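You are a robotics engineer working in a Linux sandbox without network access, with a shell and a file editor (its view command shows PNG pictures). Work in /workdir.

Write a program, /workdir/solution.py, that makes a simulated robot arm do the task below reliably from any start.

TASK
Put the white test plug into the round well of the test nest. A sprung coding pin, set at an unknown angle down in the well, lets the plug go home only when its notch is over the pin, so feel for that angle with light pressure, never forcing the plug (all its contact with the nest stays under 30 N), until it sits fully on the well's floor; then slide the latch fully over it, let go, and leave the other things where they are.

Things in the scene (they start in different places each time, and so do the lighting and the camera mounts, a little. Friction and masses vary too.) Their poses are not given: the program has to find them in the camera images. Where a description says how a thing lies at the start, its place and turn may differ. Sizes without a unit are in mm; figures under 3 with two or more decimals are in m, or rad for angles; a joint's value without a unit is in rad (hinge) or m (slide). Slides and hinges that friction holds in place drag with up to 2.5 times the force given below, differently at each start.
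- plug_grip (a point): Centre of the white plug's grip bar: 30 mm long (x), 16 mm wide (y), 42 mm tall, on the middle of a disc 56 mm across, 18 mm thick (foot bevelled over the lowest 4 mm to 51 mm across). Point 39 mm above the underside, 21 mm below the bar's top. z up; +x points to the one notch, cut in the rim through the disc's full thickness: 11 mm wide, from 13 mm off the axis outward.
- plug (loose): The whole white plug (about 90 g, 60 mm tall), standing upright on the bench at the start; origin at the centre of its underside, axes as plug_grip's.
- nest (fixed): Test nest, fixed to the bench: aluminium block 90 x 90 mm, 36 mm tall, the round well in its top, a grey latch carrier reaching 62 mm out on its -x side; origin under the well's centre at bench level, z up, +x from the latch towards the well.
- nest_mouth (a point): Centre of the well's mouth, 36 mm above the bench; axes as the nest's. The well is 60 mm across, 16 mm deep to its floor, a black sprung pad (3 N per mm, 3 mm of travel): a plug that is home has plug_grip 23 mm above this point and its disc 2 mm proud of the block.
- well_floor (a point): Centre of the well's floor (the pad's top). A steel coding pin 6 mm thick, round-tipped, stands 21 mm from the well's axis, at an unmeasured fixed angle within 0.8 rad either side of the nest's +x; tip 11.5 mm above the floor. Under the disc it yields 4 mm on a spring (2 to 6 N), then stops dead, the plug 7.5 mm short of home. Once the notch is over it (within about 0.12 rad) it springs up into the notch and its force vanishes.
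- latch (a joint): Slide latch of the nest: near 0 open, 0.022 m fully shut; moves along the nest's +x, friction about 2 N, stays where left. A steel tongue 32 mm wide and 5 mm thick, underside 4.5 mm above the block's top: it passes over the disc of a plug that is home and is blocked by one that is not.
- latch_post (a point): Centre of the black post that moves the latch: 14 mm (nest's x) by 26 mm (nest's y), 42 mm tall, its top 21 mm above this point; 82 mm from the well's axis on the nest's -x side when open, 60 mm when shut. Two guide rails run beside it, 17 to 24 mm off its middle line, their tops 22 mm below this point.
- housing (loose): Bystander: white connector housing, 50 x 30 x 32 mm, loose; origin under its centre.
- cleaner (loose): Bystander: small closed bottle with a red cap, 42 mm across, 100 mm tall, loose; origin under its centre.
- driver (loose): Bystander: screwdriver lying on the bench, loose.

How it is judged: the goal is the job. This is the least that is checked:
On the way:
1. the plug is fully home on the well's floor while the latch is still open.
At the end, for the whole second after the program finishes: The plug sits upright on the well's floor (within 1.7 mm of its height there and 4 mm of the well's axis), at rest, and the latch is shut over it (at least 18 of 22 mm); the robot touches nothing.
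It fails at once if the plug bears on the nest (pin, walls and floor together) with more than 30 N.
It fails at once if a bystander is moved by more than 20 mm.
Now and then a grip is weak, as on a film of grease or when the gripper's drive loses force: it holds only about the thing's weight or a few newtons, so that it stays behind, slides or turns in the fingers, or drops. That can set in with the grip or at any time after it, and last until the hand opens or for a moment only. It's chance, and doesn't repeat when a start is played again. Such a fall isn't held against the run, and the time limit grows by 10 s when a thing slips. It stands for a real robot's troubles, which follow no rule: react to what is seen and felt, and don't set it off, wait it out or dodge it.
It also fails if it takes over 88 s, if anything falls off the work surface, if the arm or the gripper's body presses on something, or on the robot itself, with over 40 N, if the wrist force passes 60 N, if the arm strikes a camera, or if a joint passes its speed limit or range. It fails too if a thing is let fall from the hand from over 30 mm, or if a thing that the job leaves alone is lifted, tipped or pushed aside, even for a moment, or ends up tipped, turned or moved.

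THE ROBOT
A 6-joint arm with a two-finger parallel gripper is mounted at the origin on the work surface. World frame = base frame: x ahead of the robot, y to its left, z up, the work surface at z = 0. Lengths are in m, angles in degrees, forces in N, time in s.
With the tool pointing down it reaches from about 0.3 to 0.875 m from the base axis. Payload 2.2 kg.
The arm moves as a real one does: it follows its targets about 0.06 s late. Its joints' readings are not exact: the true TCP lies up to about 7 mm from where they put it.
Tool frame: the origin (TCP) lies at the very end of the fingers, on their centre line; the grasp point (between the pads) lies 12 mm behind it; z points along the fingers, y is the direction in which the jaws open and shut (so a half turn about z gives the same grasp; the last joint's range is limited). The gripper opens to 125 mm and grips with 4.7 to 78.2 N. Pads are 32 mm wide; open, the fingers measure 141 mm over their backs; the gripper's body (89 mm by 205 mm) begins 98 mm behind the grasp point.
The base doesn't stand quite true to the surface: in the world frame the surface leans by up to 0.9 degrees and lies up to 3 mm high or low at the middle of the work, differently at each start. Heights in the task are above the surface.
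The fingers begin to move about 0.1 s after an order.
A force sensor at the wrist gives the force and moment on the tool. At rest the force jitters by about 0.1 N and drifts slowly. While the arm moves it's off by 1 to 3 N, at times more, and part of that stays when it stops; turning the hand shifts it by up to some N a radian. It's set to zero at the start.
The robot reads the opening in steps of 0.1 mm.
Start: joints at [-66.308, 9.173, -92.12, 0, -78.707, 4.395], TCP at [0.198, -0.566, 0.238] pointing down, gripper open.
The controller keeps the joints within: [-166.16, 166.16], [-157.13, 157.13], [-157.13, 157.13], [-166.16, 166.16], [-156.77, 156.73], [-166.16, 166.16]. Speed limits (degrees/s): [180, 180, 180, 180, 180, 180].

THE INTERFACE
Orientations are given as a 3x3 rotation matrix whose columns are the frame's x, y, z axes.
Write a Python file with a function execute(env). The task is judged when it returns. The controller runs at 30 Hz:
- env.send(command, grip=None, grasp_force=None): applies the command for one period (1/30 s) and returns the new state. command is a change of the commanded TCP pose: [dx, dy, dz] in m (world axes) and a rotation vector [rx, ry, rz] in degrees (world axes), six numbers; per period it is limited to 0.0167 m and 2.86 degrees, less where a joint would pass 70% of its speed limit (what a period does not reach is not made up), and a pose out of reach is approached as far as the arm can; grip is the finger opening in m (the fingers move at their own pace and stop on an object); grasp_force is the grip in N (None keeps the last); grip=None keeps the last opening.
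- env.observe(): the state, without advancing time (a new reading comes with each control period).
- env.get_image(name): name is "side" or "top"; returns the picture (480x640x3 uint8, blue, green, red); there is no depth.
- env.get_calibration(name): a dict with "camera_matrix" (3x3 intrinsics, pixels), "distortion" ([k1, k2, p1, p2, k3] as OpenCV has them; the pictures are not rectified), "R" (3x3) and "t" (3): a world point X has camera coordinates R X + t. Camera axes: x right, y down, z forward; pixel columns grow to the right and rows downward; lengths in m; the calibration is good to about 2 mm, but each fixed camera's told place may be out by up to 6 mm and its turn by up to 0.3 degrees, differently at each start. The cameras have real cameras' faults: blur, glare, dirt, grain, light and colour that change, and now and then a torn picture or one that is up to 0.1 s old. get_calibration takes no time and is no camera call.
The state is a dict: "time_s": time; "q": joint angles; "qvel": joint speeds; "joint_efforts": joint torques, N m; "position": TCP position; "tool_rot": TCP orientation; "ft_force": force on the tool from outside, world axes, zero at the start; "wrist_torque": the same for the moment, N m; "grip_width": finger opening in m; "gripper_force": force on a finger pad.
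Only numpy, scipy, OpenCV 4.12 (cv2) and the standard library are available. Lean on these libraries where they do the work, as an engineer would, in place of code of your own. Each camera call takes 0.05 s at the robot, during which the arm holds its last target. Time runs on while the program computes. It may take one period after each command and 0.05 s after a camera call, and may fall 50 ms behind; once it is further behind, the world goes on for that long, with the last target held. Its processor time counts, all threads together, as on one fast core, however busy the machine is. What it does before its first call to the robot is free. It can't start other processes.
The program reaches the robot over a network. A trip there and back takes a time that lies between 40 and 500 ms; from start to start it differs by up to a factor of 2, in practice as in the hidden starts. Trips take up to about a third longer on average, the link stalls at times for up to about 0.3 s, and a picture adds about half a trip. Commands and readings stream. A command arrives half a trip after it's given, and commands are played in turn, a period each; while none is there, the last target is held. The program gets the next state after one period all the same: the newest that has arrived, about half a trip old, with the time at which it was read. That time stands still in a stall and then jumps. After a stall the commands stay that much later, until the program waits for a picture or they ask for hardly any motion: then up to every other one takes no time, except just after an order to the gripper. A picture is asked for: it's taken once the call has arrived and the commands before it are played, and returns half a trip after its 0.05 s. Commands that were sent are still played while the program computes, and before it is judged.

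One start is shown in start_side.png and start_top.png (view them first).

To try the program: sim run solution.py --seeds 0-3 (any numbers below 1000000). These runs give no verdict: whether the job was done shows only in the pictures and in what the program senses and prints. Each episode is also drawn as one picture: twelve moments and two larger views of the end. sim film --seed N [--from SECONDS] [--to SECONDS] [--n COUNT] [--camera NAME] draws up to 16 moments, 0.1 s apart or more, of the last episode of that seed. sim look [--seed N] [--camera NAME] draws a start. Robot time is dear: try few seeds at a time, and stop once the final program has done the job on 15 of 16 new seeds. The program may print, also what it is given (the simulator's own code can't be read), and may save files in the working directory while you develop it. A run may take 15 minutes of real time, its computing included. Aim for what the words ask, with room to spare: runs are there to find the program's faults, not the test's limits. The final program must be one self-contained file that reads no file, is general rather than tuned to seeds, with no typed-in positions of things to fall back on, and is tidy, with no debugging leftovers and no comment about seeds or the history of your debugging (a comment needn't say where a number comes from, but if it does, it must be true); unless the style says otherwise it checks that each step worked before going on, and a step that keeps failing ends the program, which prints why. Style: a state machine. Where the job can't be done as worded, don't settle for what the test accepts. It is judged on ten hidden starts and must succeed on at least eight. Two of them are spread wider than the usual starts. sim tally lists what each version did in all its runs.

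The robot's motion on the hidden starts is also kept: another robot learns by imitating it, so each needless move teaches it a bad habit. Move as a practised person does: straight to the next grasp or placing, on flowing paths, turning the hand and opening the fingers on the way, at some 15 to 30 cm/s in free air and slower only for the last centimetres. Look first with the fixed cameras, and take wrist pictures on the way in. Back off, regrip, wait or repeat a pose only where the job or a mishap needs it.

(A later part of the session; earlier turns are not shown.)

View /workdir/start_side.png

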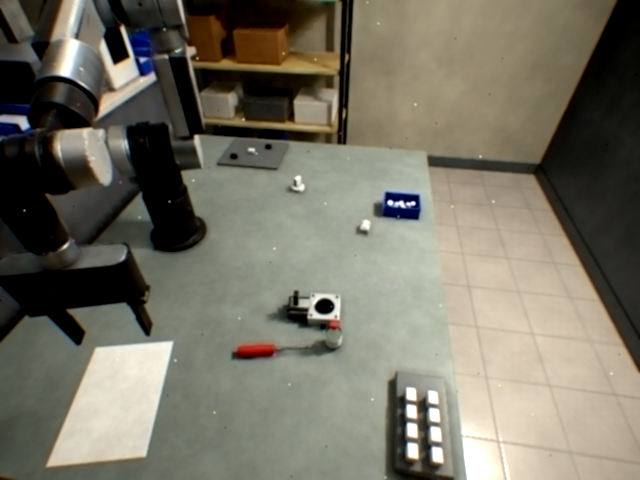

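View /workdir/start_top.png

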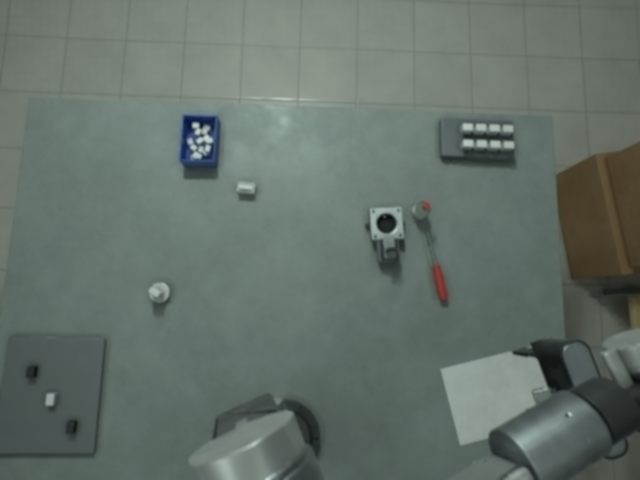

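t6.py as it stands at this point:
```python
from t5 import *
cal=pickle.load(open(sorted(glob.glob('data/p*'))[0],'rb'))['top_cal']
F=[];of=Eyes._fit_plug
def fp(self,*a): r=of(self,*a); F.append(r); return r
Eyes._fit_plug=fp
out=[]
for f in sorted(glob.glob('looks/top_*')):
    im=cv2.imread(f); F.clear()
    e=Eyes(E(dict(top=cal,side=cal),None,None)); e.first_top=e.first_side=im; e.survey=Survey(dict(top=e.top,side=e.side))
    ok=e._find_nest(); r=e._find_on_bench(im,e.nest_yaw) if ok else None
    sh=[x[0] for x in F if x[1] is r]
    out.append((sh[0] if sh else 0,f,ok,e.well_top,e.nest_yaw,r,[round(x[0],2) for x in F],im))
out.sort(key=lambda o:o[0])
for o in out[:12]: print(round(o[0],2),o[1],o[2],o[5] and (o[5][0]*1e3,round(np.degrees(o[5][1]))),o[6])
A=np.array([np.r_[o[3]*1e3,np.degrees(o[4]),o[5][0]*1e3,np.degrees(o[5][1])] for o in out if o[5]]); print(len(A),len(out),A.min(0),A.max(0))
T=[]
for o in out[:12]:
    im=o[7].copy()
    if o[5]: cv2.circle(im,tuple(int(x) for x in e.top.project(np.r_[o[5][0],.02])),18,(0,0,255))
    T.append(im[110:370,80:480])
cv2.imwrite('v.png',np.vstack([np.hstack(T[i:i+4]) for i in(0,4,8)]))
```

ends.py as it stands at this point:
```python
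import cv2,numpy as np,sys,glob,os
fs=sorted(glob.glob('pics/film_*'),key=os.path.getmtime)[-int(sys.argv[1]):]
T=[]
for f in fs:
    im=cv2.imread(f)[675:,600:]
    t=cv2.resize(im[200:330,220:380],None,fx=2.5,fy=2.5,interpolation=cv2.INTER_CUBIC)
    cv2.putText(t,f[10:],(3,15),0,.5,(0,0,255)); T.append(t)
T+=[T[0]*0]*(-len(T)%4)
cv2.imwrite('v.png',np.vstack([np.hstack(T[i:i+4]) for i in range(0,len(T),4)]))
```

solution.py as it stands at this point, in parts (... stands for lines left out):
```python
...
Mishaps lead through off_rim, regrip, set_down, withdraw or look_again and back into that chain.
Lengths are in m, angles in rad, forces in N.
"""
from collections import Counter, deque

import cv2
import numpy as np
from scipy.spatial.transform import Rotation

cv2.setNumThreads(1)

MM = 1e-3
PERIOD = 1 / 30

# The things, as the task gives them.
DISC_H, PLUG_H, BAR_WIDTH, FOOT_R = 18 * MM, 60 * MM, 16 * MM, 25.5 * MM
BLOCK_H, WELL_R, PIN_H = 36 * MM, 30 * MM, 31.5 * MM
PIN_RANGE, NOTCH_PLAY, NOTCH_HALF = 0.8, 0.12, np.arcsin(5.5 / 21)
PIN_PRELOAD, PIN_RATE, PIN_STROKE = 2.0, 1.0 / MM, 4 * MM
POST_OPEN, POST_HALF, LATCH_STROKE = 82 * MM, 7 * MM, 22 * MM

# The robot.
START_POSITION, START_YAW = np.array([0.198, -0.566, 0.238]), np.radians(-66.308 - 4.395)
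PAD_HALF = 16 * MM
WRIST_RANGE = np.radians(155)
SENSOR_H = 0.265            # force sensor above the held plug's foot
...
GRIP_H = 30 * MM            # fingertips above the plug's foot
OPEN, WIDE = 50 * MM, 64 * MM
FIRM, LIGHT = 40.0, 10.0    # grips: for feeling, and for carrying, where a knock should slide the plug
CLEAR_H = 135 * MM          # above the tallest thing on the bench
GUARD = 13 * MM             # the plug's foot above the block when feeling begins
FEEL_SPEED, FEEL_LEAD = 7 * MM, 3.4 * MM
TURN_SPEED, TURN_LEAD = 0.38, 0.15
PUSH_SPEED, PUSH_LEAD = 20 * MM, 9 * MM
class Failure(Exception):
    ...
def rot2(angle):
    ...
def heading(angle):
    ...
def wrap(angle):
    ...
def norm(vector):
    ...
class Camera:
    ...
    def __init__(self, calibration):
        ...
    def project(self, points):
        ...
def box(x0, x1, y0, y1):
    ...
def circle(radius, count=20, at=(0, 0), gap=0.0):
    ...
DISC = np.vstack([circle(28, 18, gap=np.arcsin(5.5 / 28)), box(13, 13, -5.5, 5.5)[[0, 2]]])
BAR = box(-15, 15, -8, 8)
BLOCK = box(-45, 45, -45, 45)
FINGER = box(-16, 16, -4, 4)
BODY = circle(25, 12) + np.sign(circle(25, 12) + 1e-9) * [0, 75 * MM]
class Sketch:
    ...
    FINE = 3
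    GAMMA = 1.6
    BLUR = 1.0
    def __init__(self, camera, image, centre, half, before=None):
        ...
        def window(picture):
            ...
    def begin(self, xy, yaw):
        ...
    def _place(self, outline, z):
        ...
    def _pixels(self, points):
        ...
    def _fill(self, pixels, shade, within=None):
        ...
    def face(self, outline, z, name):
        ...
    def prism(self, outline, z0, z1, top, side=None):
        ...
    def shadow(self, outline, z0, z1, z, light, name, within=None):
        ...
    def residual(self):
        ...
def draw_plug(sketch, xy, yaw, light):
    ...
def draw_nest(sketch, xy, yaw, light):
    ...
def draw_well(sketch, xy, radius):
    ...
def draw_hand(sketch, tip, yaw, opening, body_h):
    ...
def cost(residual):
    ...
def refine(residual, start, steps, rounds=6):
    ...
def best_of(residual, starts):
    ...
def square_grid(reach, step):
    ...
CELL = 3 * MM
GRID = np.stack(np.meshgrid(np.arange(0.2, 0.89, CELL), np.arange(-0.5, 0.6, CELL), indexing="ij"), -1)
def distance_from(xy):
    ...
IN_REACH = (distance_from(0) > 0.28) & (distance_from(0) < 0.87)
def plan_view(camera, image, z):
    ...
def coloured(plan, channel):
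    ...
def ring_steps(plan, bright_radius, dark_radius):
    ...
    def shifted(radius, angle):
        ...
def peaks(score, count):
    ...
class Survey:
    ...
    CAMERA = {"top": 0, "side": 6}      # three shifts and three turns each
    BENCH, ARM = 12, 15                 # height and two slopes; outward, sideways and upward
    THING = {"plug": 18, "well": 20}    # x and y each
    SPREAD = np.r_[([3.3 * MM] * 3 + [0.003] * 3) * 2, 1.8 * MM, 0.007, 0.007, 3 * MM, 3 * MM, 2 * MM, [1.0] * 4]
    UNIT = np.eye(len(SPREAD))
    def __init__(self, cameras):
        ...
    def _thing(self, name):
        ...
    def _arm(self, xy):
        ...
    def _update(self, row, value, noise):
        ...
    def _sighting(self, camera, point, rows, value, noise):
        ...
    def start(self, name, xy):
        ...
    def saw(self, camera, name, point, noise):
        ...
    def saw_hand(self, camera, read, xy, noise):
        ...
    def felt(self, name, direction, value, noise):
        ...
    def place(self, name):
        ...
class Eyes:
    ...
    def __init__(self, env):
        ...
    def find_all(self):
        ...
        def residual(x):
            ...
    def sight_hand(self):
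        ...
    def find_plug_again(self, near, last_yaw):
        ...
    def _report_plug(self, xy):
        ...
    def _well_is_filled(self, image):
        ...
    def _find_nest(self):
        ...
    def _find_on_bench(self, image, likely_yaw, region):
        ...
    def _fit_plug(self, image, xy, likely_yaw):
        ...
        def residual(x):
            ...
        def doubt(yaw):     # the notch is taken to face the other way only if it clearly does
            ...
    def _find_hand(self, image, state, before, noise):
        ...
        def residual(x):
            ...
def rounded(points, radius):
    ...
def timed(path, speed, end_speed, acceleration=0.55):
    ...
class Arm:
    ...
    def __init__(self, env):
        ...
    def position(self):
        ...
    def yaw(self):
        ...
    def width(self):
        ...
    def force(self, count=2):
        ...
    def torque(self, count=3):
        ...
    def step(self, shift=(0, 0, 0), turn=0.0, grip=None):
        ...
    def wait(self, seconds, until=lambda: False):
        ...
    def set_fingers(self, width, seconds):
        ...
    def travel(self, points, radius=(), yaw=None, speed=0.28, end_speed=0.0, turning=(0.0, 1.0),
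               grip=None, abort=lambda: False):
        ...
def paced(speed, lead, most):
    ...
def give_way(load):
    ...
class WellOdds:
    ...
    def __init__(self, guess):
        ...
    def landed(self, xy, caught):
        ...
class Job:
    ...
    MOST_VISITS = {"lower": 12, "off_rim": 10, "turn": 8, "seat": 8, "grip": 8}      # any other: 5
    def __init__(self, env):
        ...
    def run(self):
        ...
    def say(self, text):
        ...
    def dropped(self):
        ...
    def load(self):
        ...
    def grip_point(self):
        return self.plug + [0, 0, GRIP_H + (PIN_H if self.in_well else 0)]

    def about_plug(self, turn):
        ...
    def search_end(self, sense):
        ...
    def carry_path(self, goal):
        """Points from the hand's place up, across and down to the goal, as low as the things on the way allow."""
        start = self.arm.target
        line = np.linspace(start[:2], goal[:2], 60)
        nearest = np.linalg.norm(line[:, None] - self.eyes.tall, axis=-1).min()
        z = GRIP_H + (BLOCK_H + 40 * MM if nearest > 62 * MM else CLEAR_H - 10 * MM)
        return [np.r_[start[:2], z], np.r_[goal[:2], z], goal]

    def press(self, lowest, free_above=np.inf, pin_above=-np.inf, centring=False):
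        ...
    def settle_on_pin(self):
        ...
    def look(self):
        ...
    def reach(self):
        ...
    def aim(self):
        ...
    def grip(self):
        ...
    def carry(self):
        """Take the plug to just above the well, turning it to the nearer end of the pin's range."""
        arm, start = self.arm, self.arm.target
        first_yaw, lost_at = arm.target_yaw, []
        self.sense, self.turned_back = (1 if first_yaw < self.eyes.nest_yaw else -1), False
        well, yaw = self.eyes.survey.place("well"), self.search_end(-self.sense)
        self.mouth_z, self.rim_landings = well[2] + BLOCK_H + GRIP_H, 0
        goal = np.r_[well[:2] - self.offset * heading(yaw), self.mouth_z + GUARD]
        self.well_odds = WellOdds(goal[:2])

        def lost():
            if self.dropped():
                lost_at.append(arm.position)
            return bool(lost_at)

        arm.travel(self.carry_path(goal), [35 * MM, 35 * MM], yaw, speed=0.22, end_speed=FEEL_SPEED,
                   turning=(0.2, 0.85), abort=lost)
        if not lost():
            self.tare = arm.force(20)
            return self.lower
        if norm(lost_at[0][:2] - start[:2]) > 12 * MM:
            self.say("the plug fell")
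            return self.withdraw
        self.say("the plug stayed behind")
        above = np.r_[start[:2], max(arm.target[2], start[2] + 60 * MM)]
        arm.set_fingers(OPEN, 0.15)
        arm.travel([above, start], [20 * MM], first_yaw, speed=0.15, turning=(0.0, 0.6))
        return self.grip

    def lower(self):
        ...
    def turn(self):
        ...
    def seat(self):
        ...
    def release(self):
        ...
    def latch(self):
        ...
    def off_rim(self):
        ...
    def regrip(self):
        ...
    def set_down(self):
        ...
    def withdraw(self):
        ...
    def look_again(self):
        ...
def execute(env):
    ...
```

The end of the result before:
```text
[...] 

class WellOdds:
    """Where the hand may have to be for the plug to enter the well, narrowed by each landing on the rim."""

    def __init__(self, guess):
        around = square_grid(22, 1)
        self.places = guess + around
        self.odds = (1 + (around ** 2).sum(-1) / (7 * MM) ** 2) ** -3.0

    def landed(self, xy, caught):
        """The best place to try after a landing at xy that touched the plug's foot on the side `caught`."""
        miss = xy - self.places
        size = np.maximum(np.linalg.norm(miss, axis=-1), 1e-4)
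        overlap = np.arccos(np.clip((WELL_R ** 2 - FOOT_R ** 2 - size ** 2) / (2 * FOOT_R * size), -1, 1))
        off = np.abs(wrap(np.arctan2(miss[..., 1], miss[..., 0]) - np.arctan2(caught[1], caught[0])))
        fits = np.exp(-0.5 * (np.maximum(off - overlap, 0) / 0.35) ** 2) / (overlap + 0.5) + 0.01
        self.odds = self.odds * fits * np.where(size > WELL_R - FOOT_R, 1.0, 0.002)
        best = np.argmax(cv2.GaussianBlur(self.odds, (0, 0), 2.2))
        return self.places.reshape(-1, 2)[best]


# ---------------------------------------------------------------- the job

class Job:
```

```bash
cd /workdir; python - <<'E'
exec(open('ed.py').read())
rep("from scipy.spatial.transform import Rotation\n","")
rep('''        return self.plug + [0, 0, GRIP_H + (PIN_H if self.in_well else 0)]
''','''        """Where the fingertips go: higher if the plug is in the well, or so near the nest that they would hit it."""
        if self.in_well:
            return self.plug + [0, 0, PIN_H + GRIP_H]
        local = (self.plug[:2] - self.eyes.well_top) @ rot2(self.eyes.nest_yaw)
        gap = norm(local - np.clip(local, *NEST_CORNERS))
        return self.plug + [0, 0, GRIP_H if gap > 42 * MM else BLOCK_H + 8 * MM]
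''')
rep("well[2] + BLOCK_H + GRIP_H, 0","well[2] + BLOCK_H + start[2] - self.plug[2], 0")
rep("POST_OPEN, POST_HALF,","NEST_CORNERS = np.array([[-107, -45], [45, 45]]) * MM\nPOST_OPEN, POST_HALF,")
rep("        z = GRIP_H + (BLOCK_H + 40 * MM if nearest > 62 * MM else CLEAR_H - 10 * MM)","        z = max(GRIP_H + (BLOCK_H + 40 * MM if nearest > 62 * MM else CLEAR_H - 10 * MM), goal[2] + 25 * MM)")
save()
E
sed -i 's/e._find_on_bench(im,e.nest_yaw)/e._find_on_bench(im,e.nest_yaw,IN_REACH)/' t6.py
cat >> t6.py <<'E'
g=[]
for o in out:
    l=(o[5][0]-o[3])@rot2(o[4]); g.append(norm(l-np.clip(l,*NEST_CORNERS)))
print('gaps',np.sort(g)[:6]*1e3)
E
OMP_NUM_THREADS=1 python t6.py | tail -2; awk 'length>120' solution.py; sim run solution.py --seeds 5000-5003 | grep -v -E "  (look|reach|aim|grip|carry|lower|turn|seat|release|latch)$|drawn|printed"
```

```text
220 220 [ 441.7 -313.4  -18.   342.    -3.1  -46.2] [729.5  41.9  17.6 691.2 373.   56. ]
gaps [67.7 69.5 72.8 78.5 92.7 97.8]
seed 5000: ran (26.92 s, 0.75 s of it while the program computed)
  peaks (forces smoothed over 0.04 s; joint_speed as a share of its limit): {'wrist_N': 17.22, 'joint_speed': 0.33}
     14.0 s  contact: pin, 6.2 mm below the expected mouth
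     18.4 s  the notch is at -0.58 rad
     20.5 s  contact: floor, 13.1 mm below the pin's tip
     24.6 s  the latch slid 20.6 mm and stopped -2.1 mm past its expected end
     25.5 s  done: the plug is home and the latch is shut
seed 5001: ran (23.43 s, 0.73 s of it while the program computed)
  peaks (forces smoothed over 0.04 s; joint_speed as a share of its limit): {'wrist_N': 20.57, 'joint_speed': 0.3}
     12.7 s  contact: pin, 8.4 mm below the expected mouth
     14.2 s  the notch is at 0.48 rad
     16.3 s  contact: floor, 13.4 mm below the pin's tip
     20.9 s  the latch slid 20.3 mm and stopped 2.1 mm past its expected end
     21.8 s  done: the plug is home and the latch is shut
seed 5002: ran (25.69 s, 0.74 s of it while the program computed)
  peaks (forces smoothed over 0.04 s; joint_speed as a share of its limit): {'wrist_N': 21.73, 'joint_speed': 0.22}
     13.1 s  contact: pin, 8.5 mm below the expected mouth
     16.6 s  the notch is at -0.24 rad
     18.6 s  contact: floor, 13.3 mm below the pin's tip
     23.1 s  the latch slid 21.3 mm and stopped -1.8 mm past its expected end
     24.0 s  done: the plug is home and the latch is shut
seed 5003: ran (24.62 s, 0.53 s of it while the program computed)
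  peaks (forces smoothed over 0.04 s; joint_speed as a share of its limit): {'wrist_N': 15.65, 'joint_speed': 0.2}
     13.1 s  contact: pin, 6.1 mm below the expected mouth
     15.9 s  the notch is at -0.03 rad
     17.9 s  contact: floor, 13.2 mm below the pin's tip
     22.2 s  the latch slid 20.2 mm and stopped -0.8 mm past its expected end
     23.1 s  done: the plug is home and the latch is shut
4 run
```

```bash
cd /workdir; for r in 5004-5007 5008-5011 5012-5015; do sim run solution.py --seeds $r | grep -v -E "  (look|reach|aim|grip|carry|lower|turn|seat|release|latch)$|drawn|printed"; done; sed -i 's/\[200:330,220:380\]/[185:335,215:400]/; s/fx=2.5,fy=2.5/fx=2.15,fy=2.15/' ends.py; python ends.py 16; sim tally | tail -8
```

View /workdir/v.png

```text
seed 5004: ran (29.37 s, 1.38 s of it while the program computed)
  peaks (forces smoothed over 0.04 s; joint_speed as a share of its limit): {'wrist_N': 15.72, 'joint_speed': 0.43}
      8.6 s  the plug stayed behind
     11.4 s  the plug stayed behind
     19.6 s  contact: pin, 5.2 mm below the expected mouth
     20.7 s  the notch is at -0.67 rad
     22.8 s  contact: floor, 13.4 mm below the pin's tip
     27.0 s  the latch slid 20.9 mm and stopped -0.4 mm past its expected end
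     27.9 s  done: the plug is home and the latch is shut
seed 5005: ran (24.12 s, 0.97 s of it while the program computed)
  peaks (forces smoothed over 0.04 s; joint_speed as a share of its limit): {'wrist_N': 15.21, 'joint_speed': 0.41}
     14.5 s  contact: pin, 3.8 mm below the expected mouth
     15.3 s  the notch is at 0.76 rad
     17.4 s  contact: floor, 13.1 mm below the pin's tip
     21.8 s  the latch slid 20.6 mm and stopped -1.1 mm past its expected end
     22.6 s  done: the plug is home and the latch is shut
seed 5006: ran (24.37 s, 0.68 s of it while the program computed)
  peaks (forces smoothed over 0.04 s; joint_speed as a share of its limit): {'wrist_N': 16.92, 'joint_speed': 0.39}
     12.9 s  contact: pin, 5.0 mm below the expected mouth
     15.6 s  the notch is at 0.02 rad
     17.7 s  contact: floor, 13.2 mm below the pin's tip
     22.1 s  the latch slid 20.1 mm and stopped 2.2 mm past its expected end
     22.9 s  done: the plug is home and the latch is shut
seed 5007: ran (26.62 s, 1.34 s of it while the program computed)
  peaks (forces smoothed over 0.04 s; joint_speed as a share of its limit): {'wrist_N': 16.11, 'joint_speed': 0.41}
     13.2 s  contact: pin, 4.5 mm below the expected mouth
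     17.7 s  the notch is at -0.66 rad
     19.9 s  contact: floor, 13.0 mm below the pin's tip
     24.3 s  the latch slid 22.0 mm and stopped 1.3 mm past its expected end
     25.2 s  done: the plug is home and the latch is shut
4 run
seed 5008: ran (26.24 s, 0.66 s of it while the program computed)
  peaks (forces smoothed over 0.04 s; joint_speed as a share of its limit): {'wrist_N': 18.42, 'joint_speed': 0.42}
     12.4 s  contact: pin, 4.8 mm below the expected mouth
     17.1 s  the notch is at -0.68 rad
     19.3 s  contact: floor, 13.2 mm below the pin's tip
     23.9 s  the latch slid 21.1 mm and stopped 1.4 mm past its expected end
     24.7 s  done: the plug is home and the latch is shut
seed 5009: ran (26.93 s, 0.75 s of it while the program computed)
  peaks (forces smoothed over 0.04 s; joint_speed as a share of its limit): {'wrist_N': 17.84, 'joint_speed': 0.41}
      7.8 s  the plug stayed behind
     14.8 s  contact: pin, 3.3 mm below the expected mouth
     18.2 s  the notch is at -0.22 rad
     20.3 s  contact: floor, 13.4 mm below the pin's tip
     24.6 s  the latch slid 21.6 mm and stopped -0.9 mm past its expected end
     25.4 s  done: the plug is home and the latch is shut
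seed 5010: ran (25.73 s, 0.71 s of it while the program computed)
  peaks (forces smoothed over 0.04 s; joint_speed as a share of its limit): {'wrist_N': 16.77, 'joint_speed': 0.42}
     12.4 s  contact: pin, 5.6 mm below the expected mouth
     17.1 s  the notch is at 0.70 rad
     19.1 s  contact: floor, 12.7 mm below the pin's tip
     23.4 s  the latch slid 20.4 mm and stopped -0.9 mm past its expected end
     24.2 s  done: the plug is home and the latch is shut
seed 5011: ran (36.51 s, 1.34 s of it while the program computed)
  peaks (forces smoothed over 0.04 s; joint_speed as a share of its limit): {'wrist_N': 17.11, 'joint_speed': 0.45}
     16.2 s  contact: pin, 9.7 mm below the expected mouth
     16.7 s  the notch is at 0.88 rad
     18.0 s  contact: floor, 7.4 mm below the pin's tip
     19.7 s  the notch is at 0.68 rad
     20.6 s  contact: floor, 4.5 mm below the pin's tip
     21.8 s  the notch is at 0.69 rad
     23.0 s  contact: floor, 4.0 mm below the pin's tip
     24.1 s  the notch is at 0.70 rad
     25.4 s  contact: floor, 4.0 mm below the pin's tip
     26.5 s  the notch is at 0.72 rad
     27.7 s  contact: floor, 4.0 mm below the pin's tip
     28.7 s  the notch is at 0.79 rad
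     30.0 s  contact: floor, 4.0 mm below the pin's tip
     31.1 s  the notch is at 0.82 rad
     32.3 s  contact: floor, 4.0 mm below the pin's tip
     33.4 s  the notch is at 0.86 rad
     34.5 s  contact: floor, 4.0 mm below the pin's tip
    Stopped: the step 'turn' keeps failing.
4 run
seed 5012: ran (33.29 s, 1.1 s of it while the program computed)
  peaks (forces smoothed over 0.04 s; joint_speed as a share of its limit): {'wrist_N': 17.48, 'joint_speed': 0.47}
      8.2 s  the fingers did not close on the bar (opening 21.2 mm)
      8.2 s  withdraw
     11.7 s  look_again
     21.4 s  contact: pin, 5.6 mm below the expected mouth
     24.4 s  the notch is at -0.08 rad
     26.4 s  contact: floor, 13.0 mm below the pin's tip
     30.9 s  the latch slid 20.6 mm and stopped 1.6 mm past its expected end
     31.8 s  done: the plug is home and the latch is shut
seed 5013: ran (28.43 s, 1.32 s of it while the program computed)
  peaks (forces smoothed over 0.04 s; joint_speed as a share of its limit): {'wrist_N': 18.66, 'joint_speed': 0.26}
     16.2 s  contact: pin, 7.0 mm below the expected mouth
     19.6 s  the notch is at -0.20 rad
     21.6 s  contact: floor, 13.1 mm below the pin's tip
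     26.1 s  the latch slid 21.6 mm and stopped -1.0 mm past its expected end
     26.9 s  done: the plug is home and the latch is shut
seed 5014: ran (24.3 s, 0.53 s of it while the program computed)
  peaks (forces smoothed over 0.04 s; joint_speed as a share of its limit): {'wrist_N': 15.66, 'joint_speed': 0.37}
     13.6 s  contact: pin, 6.2 mm below the expected mouth
     15.5 s  the notch is at 0.35 rad
     17.5 s  contact: floor, 13.0 mm below the pin's tip
     21.9 s  the latch slid 19.5 mm and stopped 1.3 mm past its expected end
     22.8 s  done: the plug is home and the latch is shut
seed 5015: ran (26.57 s, 1.12 s of it while the program computed)
  peaks (forces smoothed over 0.04 s; joint_speed as a share of its limit): {'wrist_N': 17.89, 'joint_speed': 0.2}
     15.1 s  contact: pin, 4.9 mm below the expected mouth
     17.4 s  the notch is at -0.20 rad
     19.6 s  contact: floor, 13.3 mm below the pin's tip
     24.2 s  the latch slid 19.7 mm and stopped 0.5 mm past its expected end
     25.1 s  done: the plug is home and the latch is shut
4 run
version 14, dev.py: 1 runs, on seeds 101; peak wrist force 28 N, highest fall 25 mm, largest shift of a thing to be left alone 0 mm
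version 15, dev.py: 1 runs, on seeds 106; peak wrist force 33 N, highest fall 30 mm, largest shift of a thing to be left alone 78 mm
version 16, dev.py: 1 runs, on seeds 105; peak wrist force 16 N, highest fall 8 mm, largest shift of a thing to be left alone 0 mm
version 17, dev.py: 2 runs, on seeds 101,106; peak wrist force 18 N, highest fall 3 mm, largest shift of a thing to be left alone 0 mm
version 18, dev.py: 1 runs, on seeds 106; peak wrist force 6 N, highest fall 0 mm, largest shift of a thing to be left alone 0 mm
version 19, dev.py: 1 runs, on seeds 101; peak wrist force 7 N, highest fall 20 mm, largest shift of a thing to be left alone 0 mm
version 20, dev.py: 1 runs, on seeds 106; peak wrist force 19 N, highest fall 1 mm, largest shift of a thing to be left alone 0 mm
version 21, solution.py as it stands: 16 runs, on seeds 5000-5015; peak wrist force 22 N, highest fall 0 mm, largest shift of a thing to be left alone 0 mm
```

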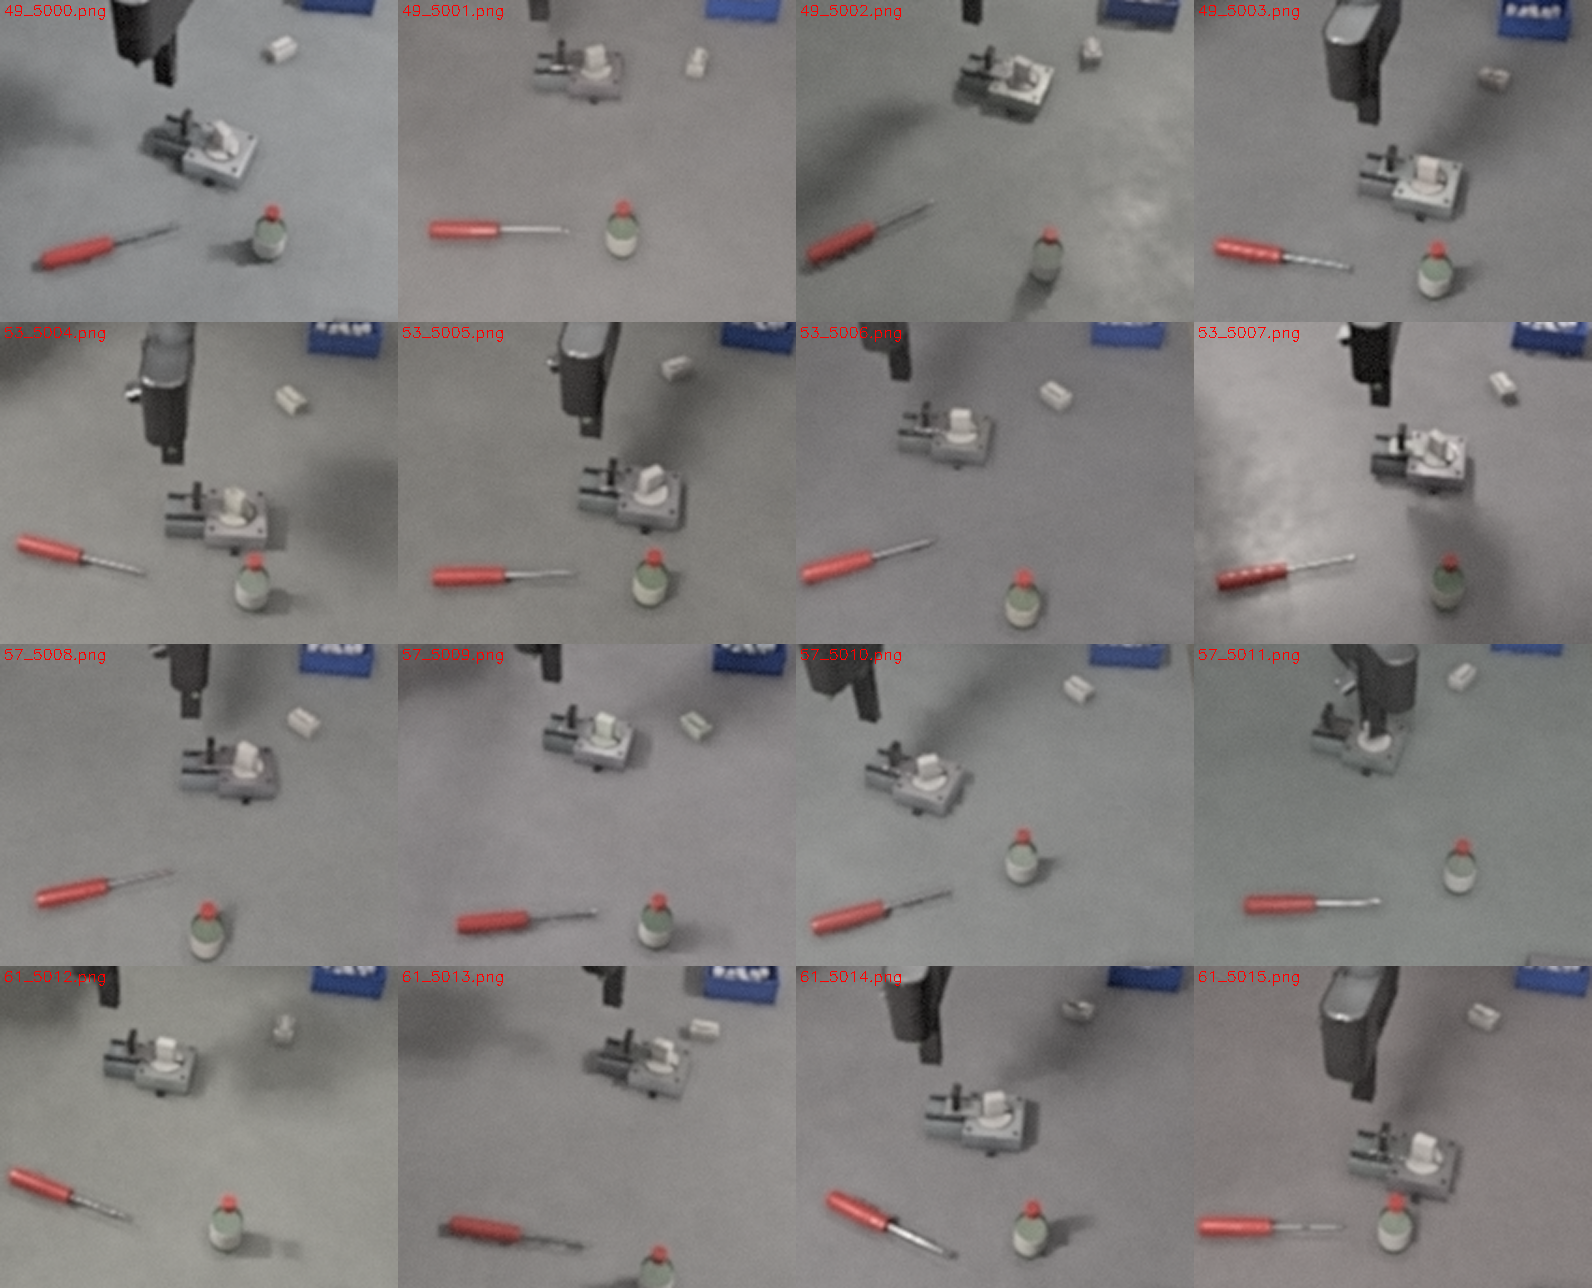

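```bash
cd /workdir; a=$(sim film --seed 5011 --from 14 --to 21 --n 4 | awk '{print $2}'); b=$(sim film --seed 5004 --from 7 --to 13 --n 8 | awk '{print $2}'); c=$(sim film --seed 5012 --from 6 --to 11 --n 4 | awk '{print $2}'); python - $a $b $c <<'E'
import cv2,sys,numpy as np
ims=[cv2.imread(f) for f in sys.argv[1:]]; print([i.shape for i in ims])
cv2.imwrite('v.png',np.vstack([cv2.resize(i,(1500,int(i.shape[0]*1500/i.shape[1]))) for i in ims]))
E
sim tally; grep -n -i -E "seed|debug|pickle|open\(" solution.py; grep -n "^import\|^from" solution.py
```

View /workdir/v.png

```text
[(900, 1200, 3), (900, 1200, 3), (900, 1200, 3)]
versions 1-9: 33 runs
version 10, dev.py: 1 runs, on seeds 103; peak wrist force 16 N, highest fall 2 mm, largest shift of a thing to be left alone 0 mm
version 11, dev.py: 1 runs, on seeds 102; peak wrist force 16 N, highest fall 0 mm, largest shift of a thing to be left alone 0 mm
version 12, dev.py: 1 runs, on seeds 107; peak wrist force 15 N, highest fall 4 mm, largest shift of a thing to be left alone 0 mm
version 13, dev.py: 1 runs, on seeds 107; peak wrist force 14 N, highest fall 4 mm, largest shift of a thing to be left alone 0 mm
version 14, dev.py: 1 runs, on seeds 101; peak wrist force 28 N, highest fall 25 mm, largest shift of a thing to be left alone 0 mm
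version 15, dev.py: 1 runs, on seeds 106; peak wrist force 33 N, highest fall 30 mm, largest shift of a thing to be left alone 78 mm
version 16, dev.py: 1 runs, on seeds 105; peak wrist force 16 N, highest fall 8 mm, largest shift of a thing to be left alone 0 mm
version 17, dev.py: 2 runs, on seeds 101,106; peak wrist force 18 N, highest fall 3 mm, largest shift of a thing to be left alone 0 mm
version 18, dev.py: 1 runs, on seeds 106; peak wrist force 6 N, highest fall 0 mm, largest shift of a thing to be left alone 0 mm
version 19, dev.py: 1 runs, on seeds 101; peak wrist force 7 N, highest fall 20 mm, largest shift of a thing to be left alone 0 mm
version 20, dev.py: 1 runs, on seeds 106; peak wrist force 19 N, highest fall 1 mm, largest shift of a thing to be left alone 0 mm
version 21, solution.py as it stands: 16 runs, on seeds 5000-5015; peak wrist force 22 N, highest fall 0 mm, largest shift of a thing to be left alone 0 mm
7:from collections import Counter, deque
9:import cv2
10:import numpy as np
```

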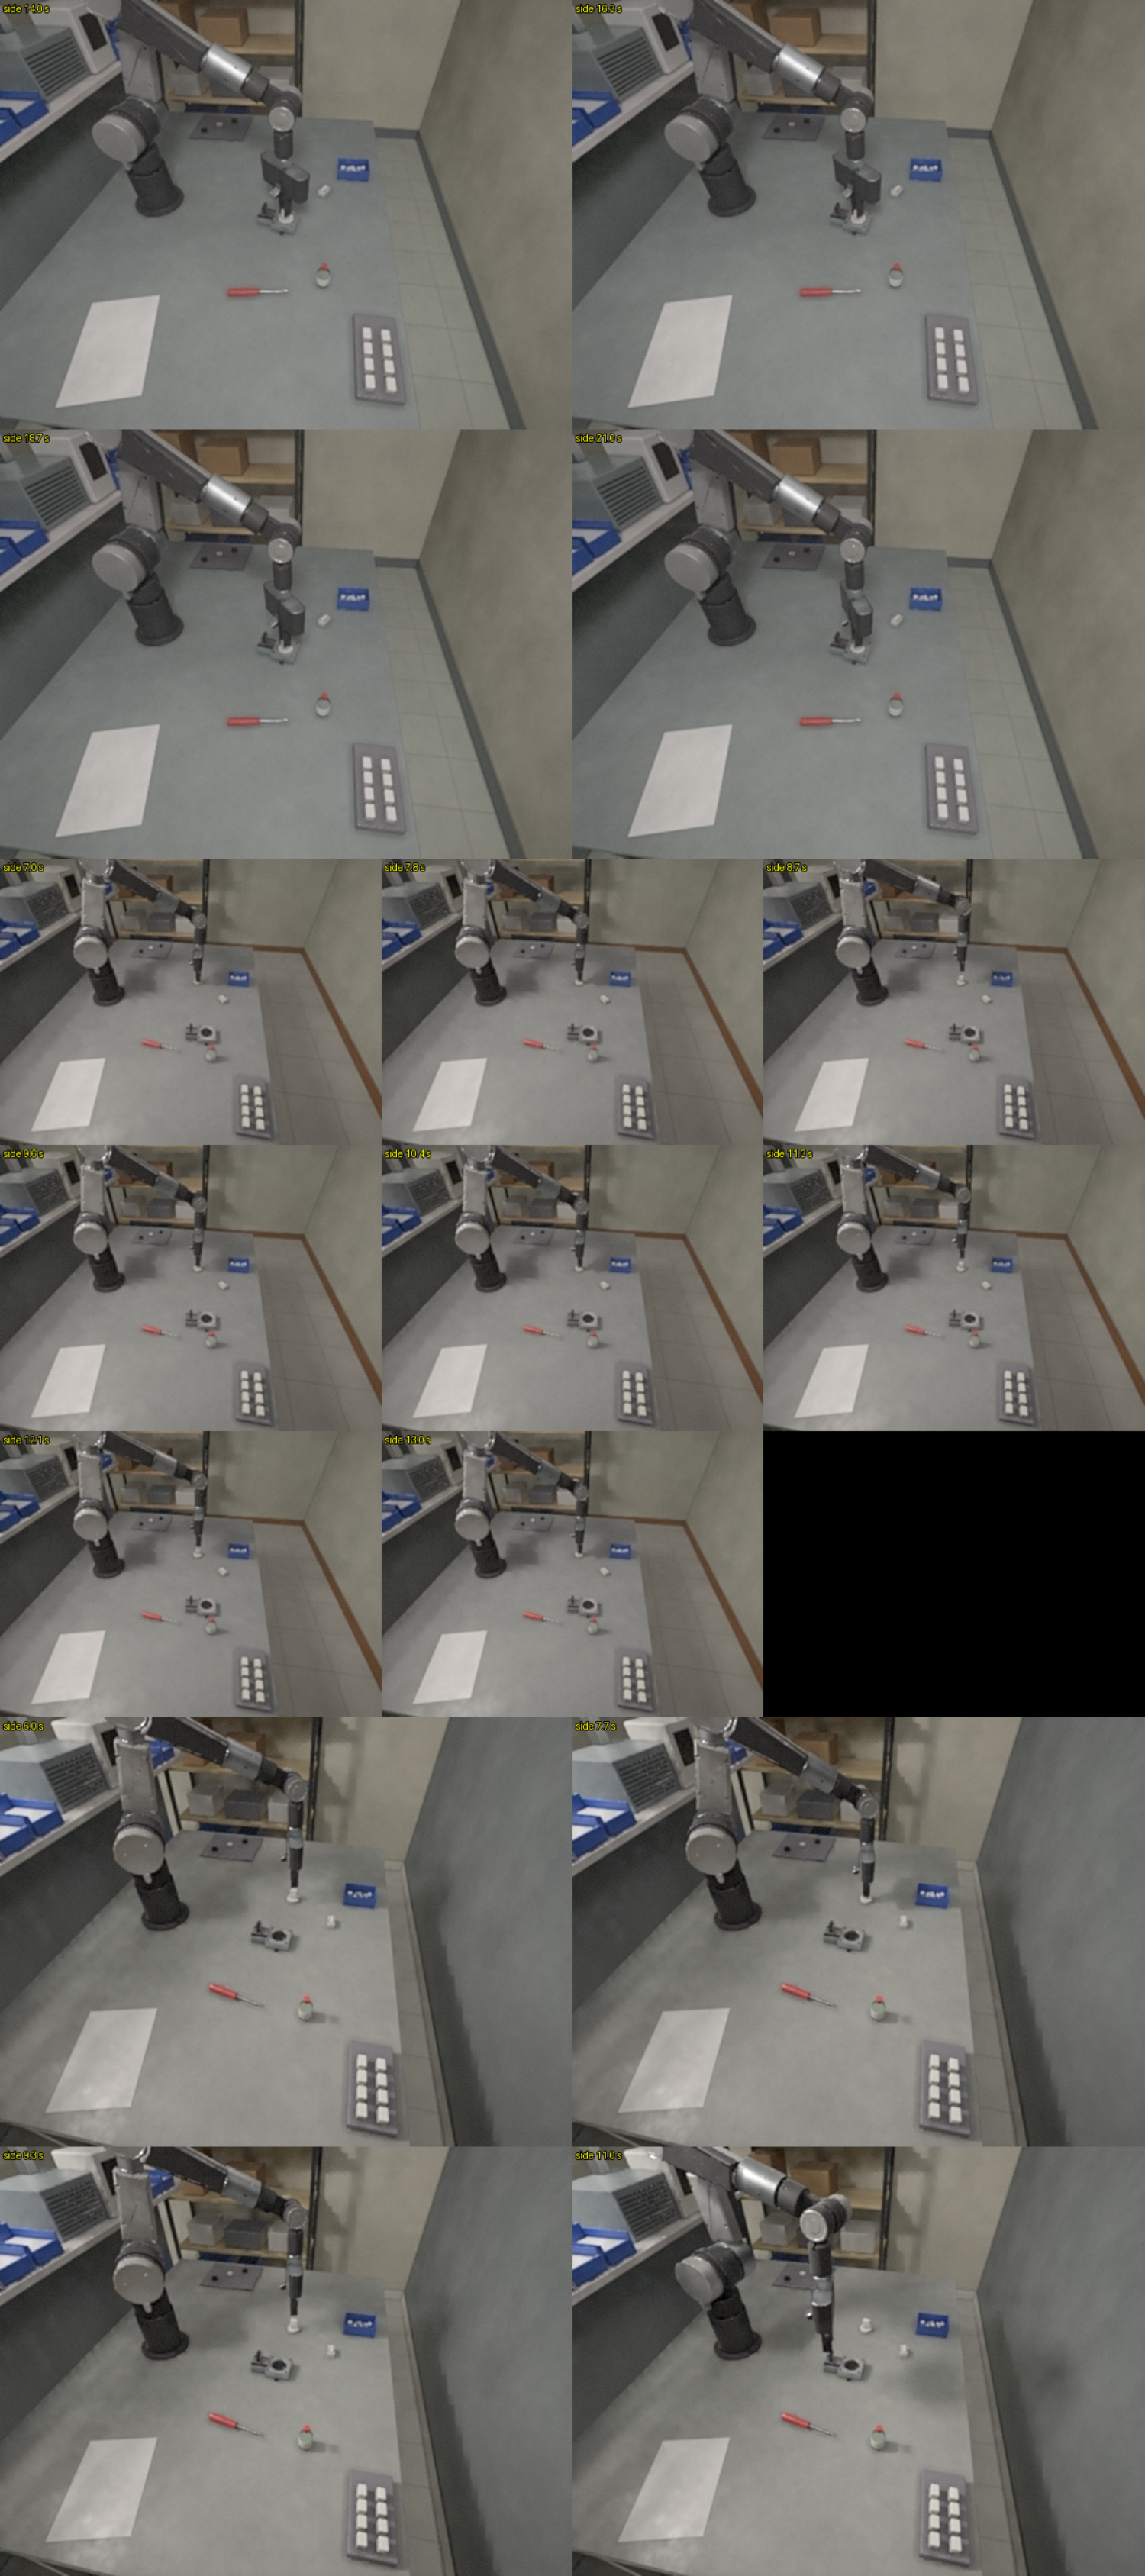

